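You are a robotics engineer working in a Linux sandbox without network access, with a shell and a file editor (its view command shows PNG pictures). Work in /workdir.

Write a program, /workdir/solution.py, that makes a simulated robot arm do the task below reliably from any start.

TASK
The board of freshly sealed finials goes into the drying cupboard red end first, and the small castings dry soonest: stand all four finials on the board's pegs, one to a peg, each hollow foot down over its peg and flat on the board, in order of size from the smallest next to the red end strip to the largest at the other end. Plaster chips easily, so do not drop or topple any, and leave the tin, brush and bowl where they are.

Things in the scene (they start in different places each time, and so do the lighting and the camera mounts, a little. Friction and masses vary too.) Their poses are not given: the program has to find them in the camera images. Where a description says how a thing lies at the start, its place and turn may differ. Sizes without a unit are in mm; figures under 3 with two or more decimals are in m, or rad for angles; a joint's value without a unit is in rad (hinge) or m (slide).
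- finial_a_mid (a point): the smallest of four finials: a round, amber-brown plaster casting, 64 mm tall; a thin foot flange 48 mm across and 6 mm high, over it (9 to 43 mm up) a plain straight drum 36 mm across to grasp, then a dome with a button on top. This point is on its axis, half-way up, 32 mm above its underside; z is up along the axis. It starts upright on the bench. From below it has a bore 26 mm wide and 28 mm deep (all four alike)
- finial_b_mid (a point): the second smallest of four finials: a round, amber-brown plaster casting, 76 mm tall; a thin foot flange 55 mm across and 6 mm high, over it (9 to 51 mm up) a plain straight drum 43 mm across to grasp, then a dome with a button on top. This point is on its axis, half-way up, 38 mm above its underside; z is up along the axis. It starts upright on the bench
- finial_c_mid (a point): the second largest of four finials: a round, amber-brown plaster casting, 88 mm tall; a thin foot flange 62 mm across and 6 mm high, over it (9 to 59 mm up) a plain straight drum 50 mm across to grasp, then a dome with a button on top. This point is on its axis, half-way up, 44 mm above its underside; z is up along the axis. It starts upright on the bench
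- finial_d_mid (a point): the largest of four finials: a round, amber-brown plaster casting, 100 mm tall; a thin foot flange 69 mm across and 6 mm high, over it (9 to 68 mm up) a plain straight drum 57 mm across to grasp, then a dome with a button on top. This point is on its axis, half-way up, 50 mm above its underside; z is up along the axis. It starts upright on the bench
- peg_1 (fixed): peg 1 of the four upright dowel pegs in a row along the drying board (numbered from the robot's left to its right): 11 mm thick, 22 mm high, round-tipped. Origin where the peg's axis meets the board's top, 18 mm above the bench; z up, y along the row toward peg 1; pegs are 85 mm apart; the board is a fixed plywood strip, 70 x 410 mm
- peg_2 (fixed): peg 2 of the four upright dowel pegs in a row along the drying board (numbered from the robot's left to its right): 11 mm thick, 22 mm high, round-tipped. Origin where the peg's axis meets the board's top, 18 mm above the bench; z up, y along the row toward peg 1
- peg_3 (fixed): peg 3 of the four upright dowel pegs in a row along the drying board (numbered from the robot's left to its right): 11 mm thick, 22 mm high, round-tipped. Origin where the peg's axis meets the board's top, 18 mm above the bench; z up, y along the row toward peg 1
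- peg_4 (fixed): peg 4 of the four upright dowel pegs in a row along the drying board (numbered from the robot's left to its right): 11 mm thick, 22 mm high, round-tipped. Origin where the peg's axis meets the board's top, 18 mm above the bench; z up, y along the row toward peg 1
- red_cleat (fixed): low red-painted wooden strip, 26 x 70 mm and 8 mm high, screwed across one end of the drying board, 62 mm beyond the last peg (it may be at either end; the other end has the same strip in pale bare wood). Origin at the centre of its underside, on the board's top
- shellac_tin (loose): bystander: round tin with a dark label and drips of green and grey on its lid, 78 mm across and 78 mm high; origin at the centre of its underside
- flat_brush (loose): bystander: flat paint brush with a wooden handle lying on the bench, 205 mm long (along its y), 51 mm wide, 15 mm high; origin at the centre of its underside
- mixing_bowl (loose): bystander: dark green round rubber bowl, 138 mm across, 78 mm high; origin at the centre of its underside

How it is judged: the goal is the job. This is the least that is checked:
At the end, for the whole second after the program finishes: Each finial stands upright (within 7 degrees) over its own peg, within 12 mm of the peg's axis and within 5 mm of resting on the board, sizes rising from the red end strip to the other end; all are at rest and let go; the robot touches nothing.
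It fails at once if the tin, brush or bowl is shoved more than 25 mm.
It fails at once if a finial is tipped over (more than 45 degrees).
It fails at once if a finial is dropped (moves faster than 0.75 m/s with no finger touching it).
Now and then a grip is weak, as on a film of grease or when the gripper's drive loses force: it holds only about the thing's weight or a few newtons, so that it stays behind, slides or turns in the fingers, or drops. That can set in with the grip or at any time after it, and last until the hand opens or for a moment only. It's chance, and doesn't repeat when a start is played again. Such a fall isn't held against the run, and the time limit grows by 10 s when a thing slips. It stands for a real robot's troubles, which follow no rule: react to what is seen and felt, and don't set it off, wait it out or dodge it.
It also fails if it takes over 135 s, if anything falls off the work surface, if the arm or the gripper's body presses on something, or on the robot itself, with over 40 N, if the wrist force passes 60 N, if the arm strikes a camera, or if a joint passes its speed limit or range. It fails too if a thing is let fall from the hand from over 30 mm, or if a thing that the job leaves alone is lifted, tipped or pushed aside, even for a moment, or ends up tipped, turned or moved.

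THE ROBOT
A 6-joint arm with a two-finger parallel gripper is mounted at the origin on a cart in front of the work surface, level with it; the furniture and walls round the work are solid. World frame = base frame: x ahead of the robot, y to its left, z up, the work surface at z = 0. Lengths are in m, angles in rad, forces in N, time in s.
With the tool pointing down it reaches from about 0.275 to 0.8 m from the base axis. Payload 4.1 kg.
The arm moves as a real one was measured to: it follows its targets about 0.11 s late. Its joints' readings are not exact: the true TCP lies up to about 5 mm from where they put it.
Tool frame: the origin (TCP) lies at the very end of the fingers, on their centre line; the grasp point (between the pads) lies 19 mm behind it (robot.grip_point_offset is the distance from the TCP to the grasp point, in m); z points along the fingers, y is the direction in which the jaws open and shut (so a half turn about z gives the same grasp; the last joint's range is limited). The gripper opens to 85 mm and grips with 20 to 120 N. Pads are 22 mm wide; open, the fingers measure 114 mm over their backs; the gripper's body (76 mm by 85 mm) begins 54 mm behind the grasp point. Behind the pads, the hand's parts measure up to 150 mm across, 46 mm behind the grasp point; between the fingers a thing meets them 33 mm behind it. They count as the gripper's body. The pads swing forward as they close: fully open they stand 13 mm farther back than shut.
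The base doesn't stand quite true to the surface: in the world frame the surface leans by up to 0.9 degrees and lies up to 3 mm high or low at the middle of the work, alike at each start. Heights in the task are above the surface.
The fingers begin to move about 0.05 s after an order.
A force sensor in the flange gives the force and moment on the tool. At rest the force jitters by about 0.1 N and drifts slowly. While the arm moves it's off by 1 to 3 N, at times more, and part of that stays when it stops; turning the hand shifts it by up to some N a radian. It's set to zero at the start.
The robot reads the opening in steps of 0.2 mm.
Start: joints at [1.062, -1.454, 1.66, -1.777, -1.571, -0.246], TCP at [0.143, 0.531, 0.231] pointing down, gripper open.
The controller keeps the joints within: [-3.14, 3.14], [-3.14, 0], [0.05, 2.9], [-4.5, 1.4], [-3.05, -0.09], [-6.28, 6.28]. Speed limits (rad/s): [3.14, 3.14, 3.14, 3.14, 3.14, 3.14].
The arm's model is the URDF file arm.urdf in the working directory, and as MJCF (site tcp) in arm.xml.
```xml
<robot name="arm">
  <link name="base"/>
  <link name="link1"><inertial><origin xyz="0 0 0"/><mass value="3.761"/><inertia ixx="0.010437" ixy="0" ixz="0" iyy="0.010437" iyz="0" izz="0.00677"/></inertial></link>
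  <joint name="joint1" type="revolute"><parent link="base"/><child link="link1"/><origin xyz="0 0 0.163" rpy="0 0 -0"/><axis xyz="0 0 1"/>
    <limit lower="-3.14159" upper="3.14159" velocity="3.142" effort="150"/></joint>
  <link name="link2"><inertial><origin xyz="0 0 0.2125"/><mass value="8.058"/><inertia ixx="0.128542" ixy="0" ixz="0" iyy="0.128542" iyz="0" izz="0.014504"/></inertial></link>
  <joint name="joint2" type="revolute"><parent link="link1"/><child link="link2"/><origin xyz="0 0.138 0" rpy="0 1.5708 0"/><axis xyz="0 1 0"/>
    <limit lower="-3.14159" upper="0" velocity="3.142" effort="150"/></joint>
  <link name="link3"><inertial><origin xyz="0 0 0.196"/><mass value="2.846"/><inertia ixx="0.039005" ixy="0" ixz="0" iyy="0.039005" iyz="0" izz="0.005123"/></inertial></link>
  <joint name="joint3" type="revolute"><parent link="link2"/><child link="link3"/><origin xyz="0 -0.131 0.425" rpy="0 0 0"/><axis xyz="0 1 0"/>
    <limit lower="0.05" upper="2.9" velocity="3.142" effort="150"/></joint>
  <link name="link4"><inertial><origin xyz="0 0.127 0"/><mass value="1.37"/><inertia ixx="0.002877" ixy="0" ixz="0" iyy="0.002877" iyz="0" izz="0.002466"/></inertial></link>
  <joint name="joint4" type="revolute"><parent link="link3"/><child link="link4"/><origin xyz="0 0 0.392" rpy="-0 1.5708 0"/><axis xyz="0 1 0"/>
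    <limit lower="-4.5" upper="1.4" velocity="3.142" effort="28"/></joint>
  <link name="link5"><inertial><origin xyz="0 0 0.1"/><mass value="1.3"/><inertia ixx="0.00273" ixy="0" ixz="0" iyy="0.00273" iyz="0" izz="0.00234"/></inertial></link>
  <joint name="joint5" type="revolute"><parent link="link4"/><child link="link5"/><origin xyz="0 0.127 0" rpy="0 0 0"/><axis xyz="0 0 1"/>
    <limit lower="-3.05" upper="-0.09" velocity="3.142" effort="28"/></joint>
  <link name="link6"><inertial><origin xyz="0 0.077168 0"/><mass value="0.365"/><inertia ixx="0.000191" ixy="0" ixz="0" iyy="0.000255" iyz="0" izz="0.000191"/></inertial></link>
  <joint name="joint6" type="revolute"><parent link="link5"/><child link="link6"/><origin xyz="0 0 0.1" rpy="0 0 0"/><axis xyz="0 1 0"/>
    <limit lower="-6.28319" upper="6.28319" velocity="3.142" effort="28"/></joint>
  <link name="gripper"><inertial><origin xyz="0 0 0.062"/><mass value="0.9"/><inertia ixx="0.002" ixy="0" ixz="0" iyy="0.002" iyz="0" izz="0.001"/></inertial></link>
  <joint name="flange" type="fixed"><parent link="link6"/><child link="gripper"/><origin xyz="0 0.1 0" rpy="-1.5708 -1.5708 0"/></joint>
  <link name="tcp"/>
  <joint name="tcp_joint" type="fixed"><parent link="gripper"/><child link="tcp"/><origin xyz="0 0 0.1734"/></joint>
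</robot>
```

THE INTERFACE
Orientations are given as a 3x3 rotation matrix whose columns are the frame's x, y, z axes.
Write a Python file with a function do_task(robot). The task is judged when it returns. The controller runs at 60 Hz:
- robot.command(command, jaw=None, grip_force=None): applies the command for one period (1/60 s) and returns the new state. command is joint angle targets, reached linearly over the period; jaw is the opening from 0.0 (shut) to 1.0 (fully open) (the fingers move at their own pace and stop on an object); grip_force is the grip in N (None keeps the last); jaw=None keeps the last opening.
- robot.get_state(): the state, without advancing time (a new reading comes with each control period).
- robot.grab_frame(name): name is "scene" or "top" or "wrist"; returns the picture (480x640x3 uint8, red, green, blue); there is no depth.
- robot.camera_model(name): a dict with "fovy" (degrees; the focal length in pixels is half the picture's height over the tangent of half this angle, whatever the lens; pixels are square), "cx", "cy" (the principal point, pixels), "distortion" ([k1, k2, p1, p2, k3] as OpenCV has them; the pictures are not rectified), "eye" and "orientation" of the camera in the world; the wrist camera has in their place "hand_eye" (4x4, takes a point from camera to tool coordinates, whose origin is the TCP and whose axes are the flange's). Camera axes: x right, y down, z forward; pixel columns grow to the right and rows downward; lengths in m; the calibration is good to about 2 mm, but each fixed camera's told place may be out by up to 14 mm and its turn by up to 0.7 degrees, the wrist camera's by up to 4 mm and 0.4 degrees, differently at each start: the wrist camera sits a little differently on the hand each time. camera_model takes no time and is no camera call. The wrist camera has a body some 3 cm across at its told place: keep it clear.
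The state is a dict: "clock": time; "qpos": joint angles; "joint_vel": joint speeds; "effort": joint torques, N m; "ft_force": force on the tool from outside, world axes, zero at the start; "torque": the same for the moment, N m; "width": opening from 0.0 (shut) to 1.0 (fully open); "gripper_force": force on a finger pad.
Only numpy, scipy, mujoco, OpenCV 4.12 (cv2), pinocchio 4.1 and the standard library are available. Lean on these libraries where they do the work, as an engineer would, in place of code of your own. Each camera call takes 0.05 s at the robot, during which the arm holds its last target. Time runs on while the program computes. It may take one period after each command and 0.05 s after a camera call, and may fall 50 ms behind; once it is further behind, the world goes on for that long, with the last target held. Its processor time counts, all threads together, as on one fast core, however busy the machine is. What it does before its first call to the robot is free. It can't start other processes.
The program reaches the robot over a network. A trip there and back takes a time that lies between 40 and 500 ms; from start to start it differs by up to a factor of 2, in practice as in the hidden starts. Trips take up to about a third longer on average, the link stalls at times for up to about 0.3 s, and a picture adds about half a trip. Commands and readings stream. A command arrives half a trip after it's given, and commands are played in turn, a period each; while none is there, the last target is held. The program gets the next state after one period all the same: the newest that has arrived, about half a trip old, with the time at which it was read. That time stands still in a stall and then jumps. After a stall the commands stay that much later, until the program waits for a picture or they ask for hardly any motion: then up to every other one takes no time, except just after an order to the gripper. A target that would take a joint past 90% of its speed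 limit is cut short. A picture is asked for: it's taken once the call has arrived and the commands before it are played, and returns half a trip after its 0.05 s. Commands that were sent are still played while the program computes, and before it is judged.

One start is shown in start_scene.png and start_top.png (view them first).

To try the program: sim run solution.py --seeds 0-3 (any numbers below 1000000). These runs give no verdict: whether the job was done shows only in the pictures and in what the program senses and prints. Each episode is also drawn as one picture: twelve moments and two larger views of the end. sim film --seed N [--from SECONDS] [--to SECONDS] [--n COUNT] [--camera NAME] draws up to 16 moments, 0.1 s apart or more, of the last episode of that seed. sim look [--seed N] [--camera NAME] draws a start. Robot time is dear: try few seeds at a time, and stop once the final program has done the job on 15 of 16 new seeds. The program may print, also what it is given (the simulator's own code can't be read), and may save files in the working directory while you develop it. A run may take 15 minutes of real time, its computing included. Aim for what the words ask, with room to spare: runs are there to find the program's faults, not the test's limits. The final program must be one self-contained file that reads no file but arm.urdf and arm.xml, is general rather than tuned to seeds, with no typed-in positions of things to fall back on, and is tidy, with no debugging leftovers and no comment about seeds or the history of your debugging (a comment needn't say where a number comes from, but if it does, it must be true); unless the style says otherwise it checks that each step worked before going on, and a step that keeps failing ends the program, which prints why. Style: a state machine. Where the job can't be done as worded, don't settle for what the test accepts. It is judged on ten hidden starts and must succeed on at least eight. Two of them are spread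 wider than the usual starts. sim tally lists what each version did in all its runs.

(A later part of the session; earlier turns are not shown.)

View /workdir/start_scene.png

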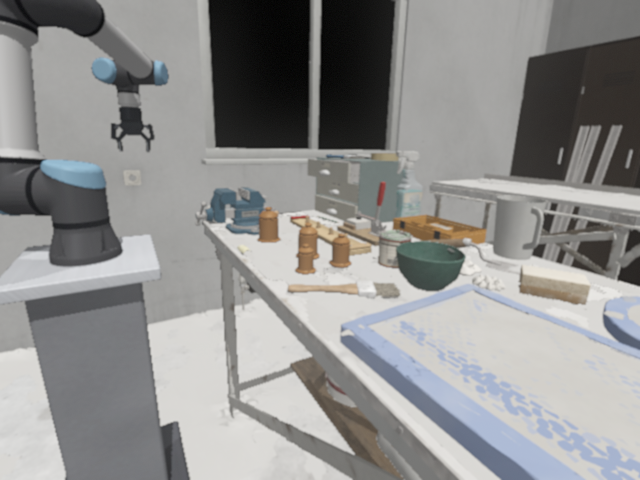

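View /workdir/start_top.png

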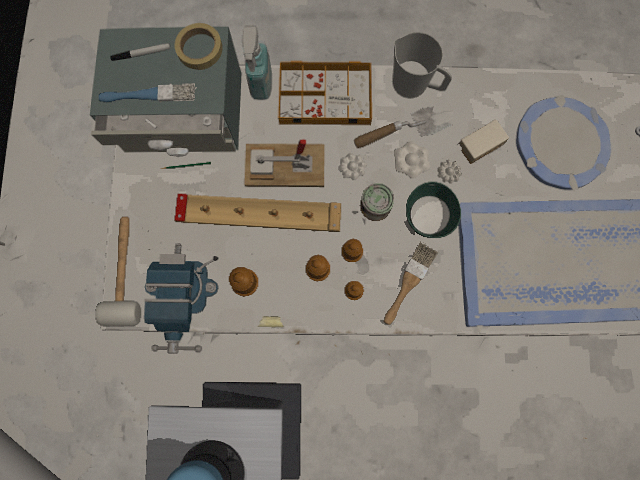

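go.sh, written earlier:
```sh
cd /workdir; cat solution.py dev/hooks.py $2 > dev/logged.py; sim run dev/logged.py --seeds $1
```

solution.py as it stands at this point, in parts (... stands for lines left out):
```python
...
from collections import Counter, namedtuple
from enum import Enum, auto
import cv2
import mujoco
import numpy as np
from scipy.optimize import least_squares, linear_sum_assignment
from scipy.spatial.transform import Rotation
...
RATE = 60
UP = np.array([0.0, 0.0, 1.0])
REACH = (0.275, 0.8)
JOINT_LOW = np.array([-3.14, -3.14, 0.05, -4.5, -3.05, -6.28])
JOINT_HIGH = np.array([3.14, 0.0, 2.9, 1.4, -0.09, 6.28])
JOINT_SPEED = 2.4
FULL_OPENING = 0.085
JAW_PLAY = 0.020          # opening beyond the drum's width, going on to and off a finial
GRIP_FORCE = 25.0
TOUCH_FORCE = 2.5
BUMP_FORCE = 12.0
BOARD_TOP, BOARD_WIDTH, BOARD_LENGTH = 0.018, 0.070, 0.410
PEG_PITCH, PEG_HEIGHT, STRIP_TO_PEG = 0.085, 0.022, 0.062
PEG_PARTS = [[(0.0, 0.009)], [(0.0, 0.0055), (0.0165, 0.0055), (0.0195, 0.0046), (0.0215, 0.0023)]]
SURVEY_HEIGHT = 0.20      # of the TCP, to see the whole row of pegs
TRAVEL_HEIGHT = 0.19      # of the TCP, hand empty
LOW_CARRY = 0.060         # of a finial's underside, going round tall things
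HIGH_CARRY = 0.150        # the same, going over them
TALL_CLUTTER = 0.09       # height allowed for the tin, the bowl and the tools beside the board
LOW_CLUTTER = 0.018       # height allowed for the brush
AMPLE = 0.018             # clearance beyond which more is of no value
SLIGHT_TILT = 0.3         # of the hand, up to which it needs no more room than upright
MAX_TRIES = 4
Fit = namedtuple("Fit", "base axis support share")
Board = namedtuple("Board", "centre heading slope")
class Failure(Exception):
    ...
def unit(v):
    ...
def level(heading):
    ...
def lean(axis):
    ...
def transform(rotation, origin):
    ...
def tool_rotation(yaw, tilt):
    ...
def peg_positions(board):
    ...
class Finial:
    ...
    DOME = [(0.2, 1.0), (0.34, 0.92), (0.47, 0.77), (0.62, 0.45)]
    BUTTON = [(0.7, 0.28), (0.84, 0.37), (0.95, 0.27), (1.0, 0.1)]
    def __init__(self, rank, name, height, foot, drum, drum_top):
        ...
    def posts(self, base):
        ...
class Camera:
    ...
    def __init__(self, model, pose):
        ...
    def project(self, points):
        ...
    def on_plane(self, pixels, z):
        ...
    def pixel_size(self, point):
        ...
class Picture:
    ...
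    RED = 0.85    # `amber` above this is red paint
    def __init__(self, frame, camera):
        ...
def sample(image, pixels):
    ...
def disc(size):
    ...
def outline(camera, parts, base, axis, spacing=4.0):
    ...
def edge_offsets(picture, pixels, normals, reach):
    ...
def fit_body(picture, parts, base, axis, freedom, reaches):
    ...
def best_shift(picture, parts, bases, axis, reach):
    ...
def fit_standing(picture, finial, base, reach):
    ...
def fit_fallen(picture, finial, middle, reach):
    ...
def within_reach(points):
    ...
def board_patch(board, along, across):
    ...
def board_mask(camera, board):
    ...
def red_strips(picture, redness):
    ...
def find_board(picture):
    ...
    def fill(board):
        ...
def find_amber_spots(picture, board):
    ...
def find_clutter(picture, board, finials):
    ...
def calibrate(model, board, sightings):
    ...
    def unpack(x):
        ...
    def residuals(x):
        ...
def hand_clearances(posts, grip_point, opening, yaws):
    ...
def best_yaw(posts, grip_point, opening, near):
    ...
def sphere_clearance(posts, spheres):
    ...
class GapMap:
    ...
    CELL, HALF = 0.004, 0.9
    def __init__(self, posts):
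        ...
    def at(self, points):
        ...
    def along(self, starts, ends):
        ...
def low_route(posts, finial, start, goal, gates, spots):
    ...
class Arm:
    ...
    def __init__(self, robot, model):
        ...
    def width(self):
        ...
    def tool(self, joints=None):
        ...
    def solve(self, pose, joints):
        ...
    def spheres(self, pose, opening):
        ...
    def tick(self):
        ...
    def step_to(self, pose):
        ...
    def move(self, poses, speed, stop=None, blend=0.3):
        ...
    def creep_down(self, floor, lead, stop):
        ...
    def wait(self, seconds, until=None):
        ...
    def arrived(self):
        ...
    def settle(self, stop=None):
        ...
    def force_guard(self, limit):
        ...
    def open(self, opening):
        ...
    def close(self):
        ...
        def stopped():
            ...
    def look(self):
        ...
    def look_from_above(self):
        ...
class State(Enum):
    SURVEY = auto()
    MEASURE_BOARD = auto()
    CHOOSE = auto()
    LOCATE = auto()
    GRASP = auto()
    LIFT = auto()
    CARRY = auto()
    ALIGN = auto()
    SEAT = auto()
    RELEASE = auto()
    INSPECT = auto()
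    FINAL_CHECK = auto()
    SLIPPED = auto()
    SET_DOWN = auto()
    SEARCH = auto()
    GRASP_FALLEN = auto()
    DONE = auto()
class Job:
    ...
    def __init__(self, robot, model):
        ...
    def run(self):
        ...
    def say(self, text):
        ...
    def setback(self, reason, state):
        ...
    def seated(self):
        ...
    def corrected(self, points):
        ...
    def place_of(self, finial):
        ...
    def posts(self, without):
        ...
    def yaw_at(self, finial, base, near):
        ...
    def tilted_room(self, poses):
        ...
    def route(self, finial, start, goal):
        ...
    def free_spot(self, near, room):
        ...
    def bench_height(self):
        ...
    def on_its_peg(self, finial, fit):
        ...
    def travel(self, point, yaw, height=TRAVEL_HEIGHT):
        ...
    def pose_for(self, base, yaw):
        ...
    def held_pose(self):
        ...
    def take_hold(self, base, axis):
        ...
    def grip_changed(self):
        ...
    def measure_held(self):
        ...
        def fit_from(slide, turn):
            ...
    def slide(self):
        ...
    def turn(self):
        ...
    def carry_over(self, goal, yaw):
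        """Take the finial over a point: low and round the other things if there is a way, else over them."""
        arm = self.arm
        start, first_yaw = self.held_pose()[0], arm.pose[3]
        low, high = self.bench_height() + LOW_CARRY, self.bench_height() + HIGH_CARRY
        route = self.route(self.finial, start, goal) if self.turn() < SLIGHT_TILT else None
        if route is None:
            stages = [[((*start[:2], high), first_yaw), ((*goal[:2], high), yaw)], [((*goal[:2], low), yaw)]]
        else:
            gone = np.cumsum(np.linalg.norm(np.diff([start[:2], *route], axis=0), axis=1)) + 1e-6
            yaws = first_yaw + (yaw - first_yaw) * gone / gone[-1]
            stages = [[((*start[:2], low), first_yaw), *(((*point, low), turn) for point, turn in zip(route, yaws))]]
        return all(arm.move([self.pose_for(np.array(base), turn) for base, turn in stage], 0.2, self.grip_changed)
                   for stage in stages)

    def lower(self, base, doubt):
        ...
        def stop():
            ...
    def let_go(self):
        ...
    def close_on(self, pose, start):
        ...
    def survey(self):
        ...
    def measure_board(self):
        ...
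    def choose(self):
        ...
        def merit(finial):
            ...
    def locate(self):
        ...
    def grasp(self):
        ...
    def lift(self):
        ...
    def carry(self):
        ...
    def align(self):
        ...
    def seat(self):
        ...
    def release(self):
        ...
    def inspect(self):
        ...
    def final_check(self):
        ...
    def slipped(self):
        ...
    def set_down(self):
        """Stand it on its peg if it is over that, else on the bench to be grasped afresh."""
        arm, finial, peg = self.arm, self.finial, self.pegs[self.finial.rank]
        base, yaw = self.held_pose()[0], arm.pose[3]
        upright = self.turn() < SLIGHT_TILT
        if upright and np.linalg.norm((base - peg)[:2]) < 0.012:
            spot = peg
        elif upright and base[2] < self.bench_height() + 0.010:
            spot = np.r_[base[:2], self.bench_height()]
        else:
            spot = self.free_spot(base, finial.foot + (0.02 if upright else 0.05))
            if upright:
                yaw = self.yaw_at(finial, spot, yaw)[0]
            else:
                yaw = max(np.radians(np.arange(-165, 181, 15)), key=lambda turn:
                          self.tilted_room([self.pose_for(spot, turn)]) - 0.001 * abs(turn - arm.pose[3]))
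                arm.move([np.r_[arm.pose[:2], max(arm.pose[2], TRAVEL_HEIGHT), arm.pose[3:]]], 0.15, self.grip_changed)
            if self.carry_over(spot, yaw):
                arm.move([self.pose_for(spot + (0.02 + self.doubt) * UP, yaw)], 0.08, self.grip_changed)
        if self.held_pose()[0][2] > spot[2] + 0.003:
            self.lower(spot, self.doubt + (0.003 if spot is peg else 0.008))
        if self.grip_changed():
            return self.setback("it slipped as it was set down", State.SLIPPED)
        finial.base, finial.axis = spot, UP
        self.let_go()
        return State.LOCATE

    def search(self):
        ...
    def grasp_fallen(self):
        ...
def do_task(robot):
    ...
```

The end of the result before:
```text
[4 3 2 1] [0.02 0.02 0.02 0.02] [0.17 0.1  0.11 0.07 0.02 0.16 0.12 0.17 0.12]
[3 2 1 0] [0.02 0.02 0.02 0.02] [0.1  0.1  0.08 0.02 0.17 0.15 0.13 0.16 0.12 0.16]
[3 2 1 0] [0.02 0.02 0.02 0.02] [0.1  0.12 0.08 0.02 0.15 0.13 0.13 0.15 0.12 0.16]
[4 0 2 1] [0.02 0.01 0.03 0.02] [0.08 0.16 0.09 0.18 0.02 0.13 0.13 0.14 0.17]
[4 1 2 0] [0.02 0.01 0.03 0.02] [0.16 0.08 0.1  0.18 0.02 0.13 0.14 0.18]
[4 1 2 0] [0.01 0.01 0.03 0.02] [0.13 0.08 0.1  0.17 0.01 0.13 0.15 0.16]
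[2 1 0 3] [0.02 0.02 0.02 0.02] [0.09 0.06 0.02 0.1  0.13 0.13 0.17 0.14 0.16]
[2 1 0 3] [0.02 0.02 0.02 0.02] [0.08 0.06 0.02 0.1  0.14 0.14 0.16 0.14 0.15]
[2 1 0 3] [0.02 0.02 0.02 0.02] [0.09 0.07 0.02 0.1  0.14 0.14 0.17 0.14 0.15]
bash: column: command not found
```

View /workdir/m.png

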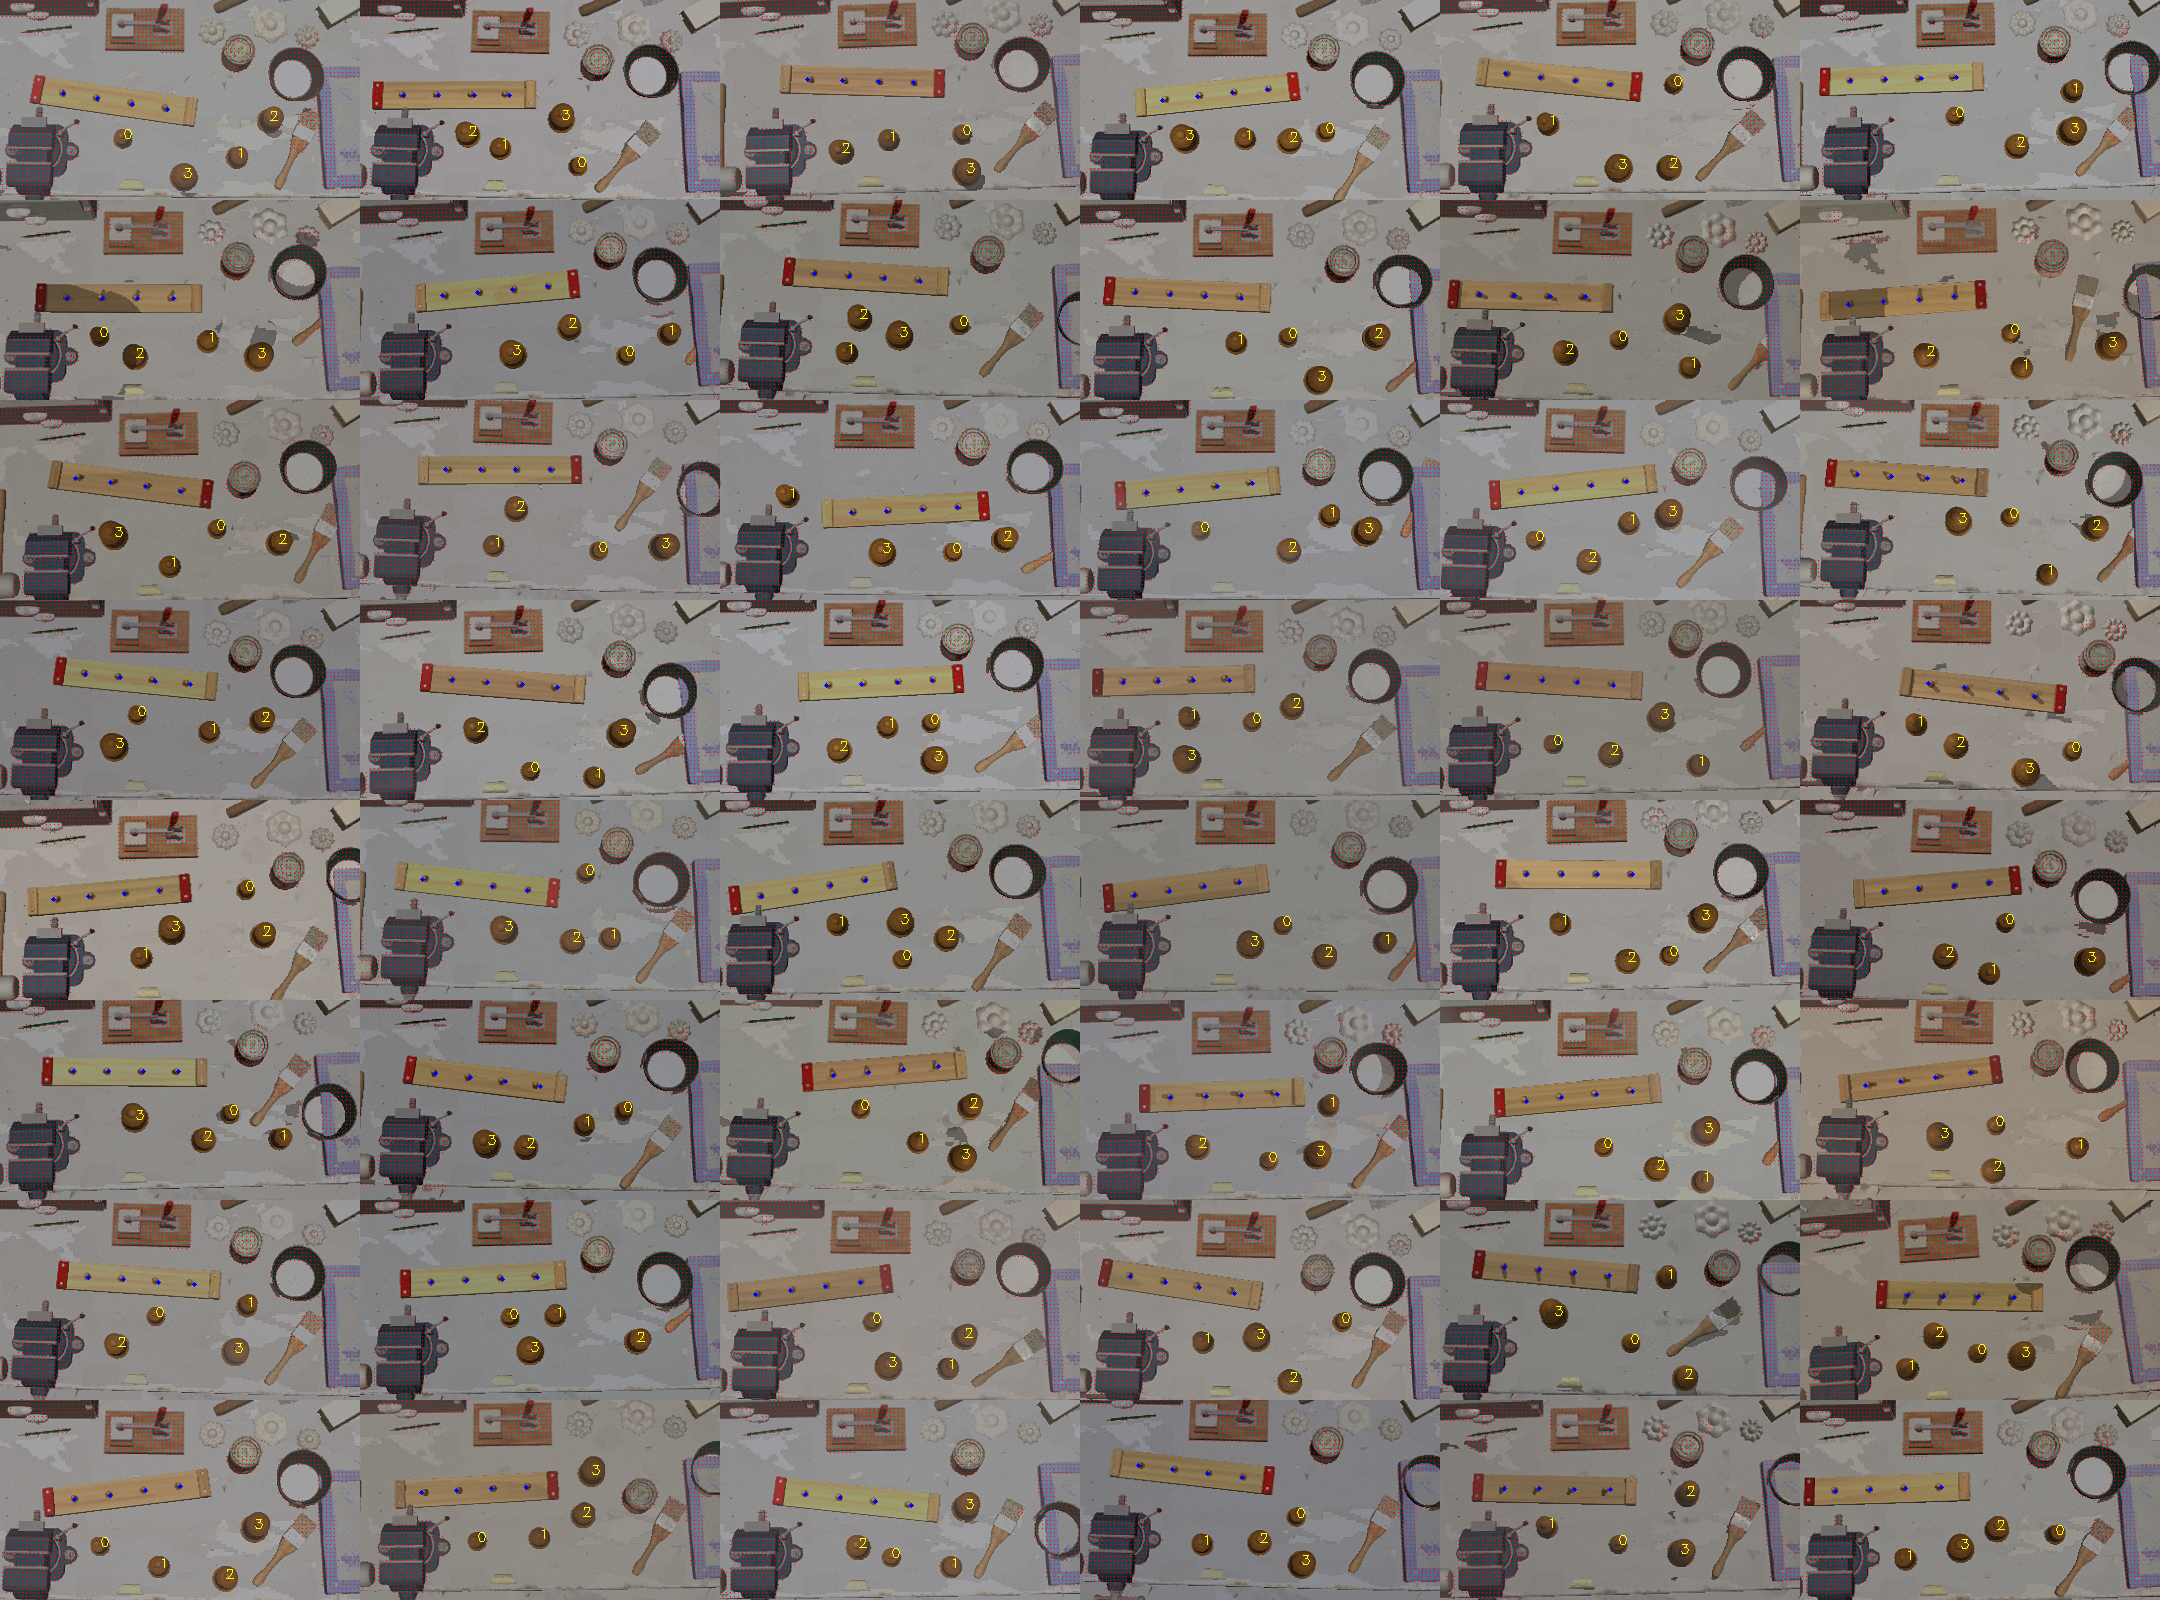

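```bash
cd /workdir; python3 - <<'E'
s=open('solution.py').read()
def rep(a,b):
    global s
    assert s.count(a)==1,a
    s=s.replace(a,b)
rep("                arm.move([np.r_[arm.pose[:2], max(arm.pose[2], TRAVEL_HEIGHT), arm.pose[3:]]], 0.15, self.grip_changed)\n","")
rep("goal) if self.turn() < SLIGHT_TILT else None","goal) if self.turn() < 2 * SLIGHT_TILT else None")
open('solution.py','w').write(s)
E
cat > dev/inj3.py <<'E'
N=Counter(); DROP=[0]; done=set()
_T2=Arm.tick
def _tk(s):
    j=JOB
    if j.held and j.finial.rank not in done and CUR[0] in('CARRY','SEAT'):
        d=np.linalg.norm(s.pose[:2]-j.pegs[j.finial.rank,:2])
        if d<[.12,.075,.03,.001][len(done)]: done.add(j.finial.rank); DROP[0]=14; print('INJ drop',CUR[0],s.pose*1e3)
    if DROP[0]>0:
        DROP[0]-=1; s.jaw=(j.grip_width+.006)/.085 if DROP[0] else 0
    _T2(s)
Arm.tick=_tk
E
bash dev/go.sh 115,7 dev/inj3.py | grep -v -e CARRY -e 'LIFT held' -e 'ALIGN held'
rm dev/looks/*; for s in $(seq 200 259); do p=$(sim look --seed $s --camera top | sed 's/picture: //'); mv $p dev/looks/$s.png; done; sed -i 's/global CC;/global CC;/' dev/t5.py; python3 dev/t5.py | cut -c1-55 | paste - - -
```

View /workdir/m.png

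```text
seed 115: ran (17.61 s, 0.99 s of it while the program computed)
  peaks (forces smoothed over 0.04 s; joint_speed as a share of its limit): {'wrist_N': 2.49, 'joint_speed': 0.61}
  printed:
    log 278759
      6.3 MEASURE_BOARD [596.1 -64.6  12.6] slope 10.4
      7.5 LOCATE 0 [490.5 -72.9  -6.9] lean 0 sup 1.00 room 18
    [ 11.9 s] smallest finial: it slipped on the way
    [ 14.8 s] smallest finial: it is off to one side
      14.8 LOCATE 0 [536.7 -13.6  16.2] lean 99 sup 0.97 room 13
      16.1 LOCATE 0 [536.6 -13.6  16.1] lean 99 sup 0.99 room 13
    [ 16.1 s] smallest finial: it is 99 degrees from upright
    [ 16.1 s] smallest finial: STOP it has fallen where the hand can't get at it
seed 7: stopped at 40.35 s: the force at the wrist passed 60 N (40.35 s, 1.05 s of it while the program computed)
  peaks (forces smoothed over 0.04 s; joint_speed as a share of its limit): {'wrist_N': 74.58, 'joint_speed': 0.6}
  printed:
    log 297079
      6.5 MEASURE_BOARD [ 618.9 -122.7   18.4] slope 11.9
      7.9 LOCATE 3 [477.5 -88.2  -3.7] lean 0 sup 1.00 room 18
    [ 12.6 s] largest finial: it slipped on the way
      15.5 LOCATE 3 [ 523.2 -167.    -2.3] lean 0 sup 0.99 room 18
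      24.2 SEAT  short -0.3 Fmax 6.4 room 18
    [ 25.6 s] largest finial: seated
      25.6 INSPECT [-0.5  0.9 -0.9] sup 0.95
      26.7 LOCATE 0 [ 518.8 -252.    -0.9] lean 0 sup 0.99 room 18
    [ 31.9 s] smallest finial: it slipped on the way
    [ 34.8 s] smallest finial: not seen where expected
      34.8 LOCATE 0 [582.9 -68.7  35.5] lean 81 sup 0.33 room 5
seed 7 drawn, picture: /workdir/pics/film_24_7.png
seed 115 drawn, picture: /workdir/pics/film_24_115.png
2 run
200 cost [0.04 0.02 0.02 0.03] [3 1 2 0] next 0.09 ambe	201 cost [0.07 0.03 0.03 0.04] [3 0 2 1] next 0.11 ambe	202 cost [0.03 0.03 0.04 0.03] [3 0 2 1] next 0.13 ambe
203 cost [0.03 0.02 0.02 0.02] [3 0 2 1] next 0.11 ambe	204 cost [0.01 0.02 0.02 0.02] [3 0 2 1] next 0.12 ambe	205 cost [0.04 0.02 0.02 0.02] [3 1 2 0] next 0.12 ambe
206 cost [0.05 0.02 0.04 0.04] [2 3 1 0] next 0.12 ambe	207 cost [0.01 0.02 0.02 0.03] [3 0 2 1] next 0.12 ambe	208 cost [0.03 0.05 0.05 0.06] [3 0 2 1] next 0.11 ambe
209 cost [0.01 0.   0.02 0.01] [3 0 1 2] next 0.11 ambe	210 cost [0.02 0.05 0.02 0.03] [3 0 2 1] next 0.09 ambe	211 cost [0.06 0.03 0.04 0.03] [3 0 1 2] next 0.11 ambe
212 cost [0.02 0.03 0.04 0.05] [3 2 0 1] next 0.11 ambe	213 cost [0.03 0.03 0.02 0.03] [3 2 1 0] next 0.12 ambe	214 cost [0.02 0.03 0.02 0.01] [3 2 1 0] next 0.09 ambe
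215 cost [0.02 0.02 0.03 0.03] [3 1 2 0] next 0.11 ambe	216 cost [0.04 0.06 0.05 0.05] [3 0 2 1] next 0.11 ambe	217 cost [0.04 0.05 0.05 0.04] [3 0 2 1] next 0.12 ambe
218 cost [0.03 0.03 0.03 0.05] [3 1 2 0] next 0.12 ambe	219 cost [0.02 0.05 0.03 0.04] [3 1 2 0] next 0.11 ambe	220 cost [0.01 0.04 0.04 0.03] [4 2 0 1] next 0.12 ambe
221 cost [0.02 0.04 0.04 0.04] [4 2 1 0] next 0.11 ambe	222 cost [0.02 0.05 0.03 0.03] [3 2 0 1] next 0.12 ambe	[  0.1 s] the top camera doesn't show the board and fou
dev/looks/223.png FAIL	224 cost [0.01 0.02 0.03 0.03] [3 2 1 0] next 0.11 ambe	225 cost [0.02 0.03 0.02 0.03] [3 0 2 1] next 0.11 ambe
226 cost [0.04 0.03 0.02 0.04] [3 2 1 0] next 0.11 ambe	227 cost [0.02 0.04 0.03 0.02] [3 2 1 0] next 0.12 ambe	228 cost [0.04 0.02 0.03 0.03] [2 3 0 1] next 0.10 ambe
229 cost [0.01 0.02 0.02 0.02] [3 2 1 0] next 0.10 ambe	230 cost [0.03 0.03 0.04 0.03] [3 1 2 0] next 0.10 ambe	231 cost [0.05 0.02 0.03 0.03] [3 2 1 0] next 0.09 ambe
232 cost [0.03 0.06 0.04 0.04] [3 0 2 1] next 0.09 ambe	233 cost [0.01 0.01 0.01 0.03] [3 0 2 1] next 0.12 ambe	234 cost [0.02 0.02 0.02 0.02] [3 0 2 1] next 0.11 ambe
235 cost [0.02 0.03 0.03 0.02] [4 2 1 0] next 0.12 ambe	236 cost [0.06 0.02 0.03 0.05] [3 0 2 1] next 0.09 ambe	237 cost [0.01 0.01 0.01 0.01] [3 1 2 0] next 0.12 ambe
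238 cost [0.01 0.04 0.02 0.01] [3 0 2 1] next 0.13 ambe	239 cost [0.05 0.02 0.06 0.02] [3 1 2 0] next 0.12 ambe	240 cost [0.03 0.01 0.02 0.02] [3 2 1 0] next 0.12 ambe
241 cost [0.06 0.02 0.03 0.02] [3 1 2 0] next 0.10 ambe	242 cost [0.02 0.06 0.03 0.03] [3 0 2 1] next 0.12 ambe	243 cost [0.02 0.06 0.05 0.04] [3 0 2 1] next 0.11 ambe
244 cost [0.04 0.03 0.07 0.02] [3 2 1 0] next 0.11 ambe	245 cost [0.04 0.02 0.03 0.02] [3 2 1 0] next 0.08 ambe	246 cost [0.02 0.03 0.03 0.02] [3 0 2 1] next 0.11 ambe
247 cost [0.02 0.03 0.03 0.04] [3 1 2 0] next 0.12 ambe	248 cost [0.02 0.05 0.03 0.02] [3 2 1 0] next 0.11 ambe	249 cost [0.02 0.04 0.02 0.04] [3 2 0 1] next 0.11 ambe
250 cost [0.03 0.02 0.04 0.03] [3 2 1 0] next 0.12 ambe	251 cost [0.   0.01 0.02 0.03] [3 1 2 0] next 0.11 ambe	252 cost [0.01 0.02 0.01 0.02] [3 0 2 1] next 0.12 ambe
253 cost [0.03 0.01 0.02 0.01] [3 2 1 0] next 0.11 ambe	254 cost [0.02 0.01 0.02 0.01] [2 3 0 1] next 0.12 ambe	255 cost [0.03 0.04 0.02 0.04] [3 1 2 0] next 0.11 ambe
256 cost [0.02 0.03 0.02 0.02] [3 0 2 1] next 0.12 ambe	257 cost [0.02 0.07 0.04 0.04] [3 0 2 1] next 0.11 ambe	258 cost [0.05 0.03 0.02 0.03] [3 2 1 0] next 0.11 ambe
259 cost [0.02 0.03 0.03 0.03] [3 0 2 1] next 0.08 ambe
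```

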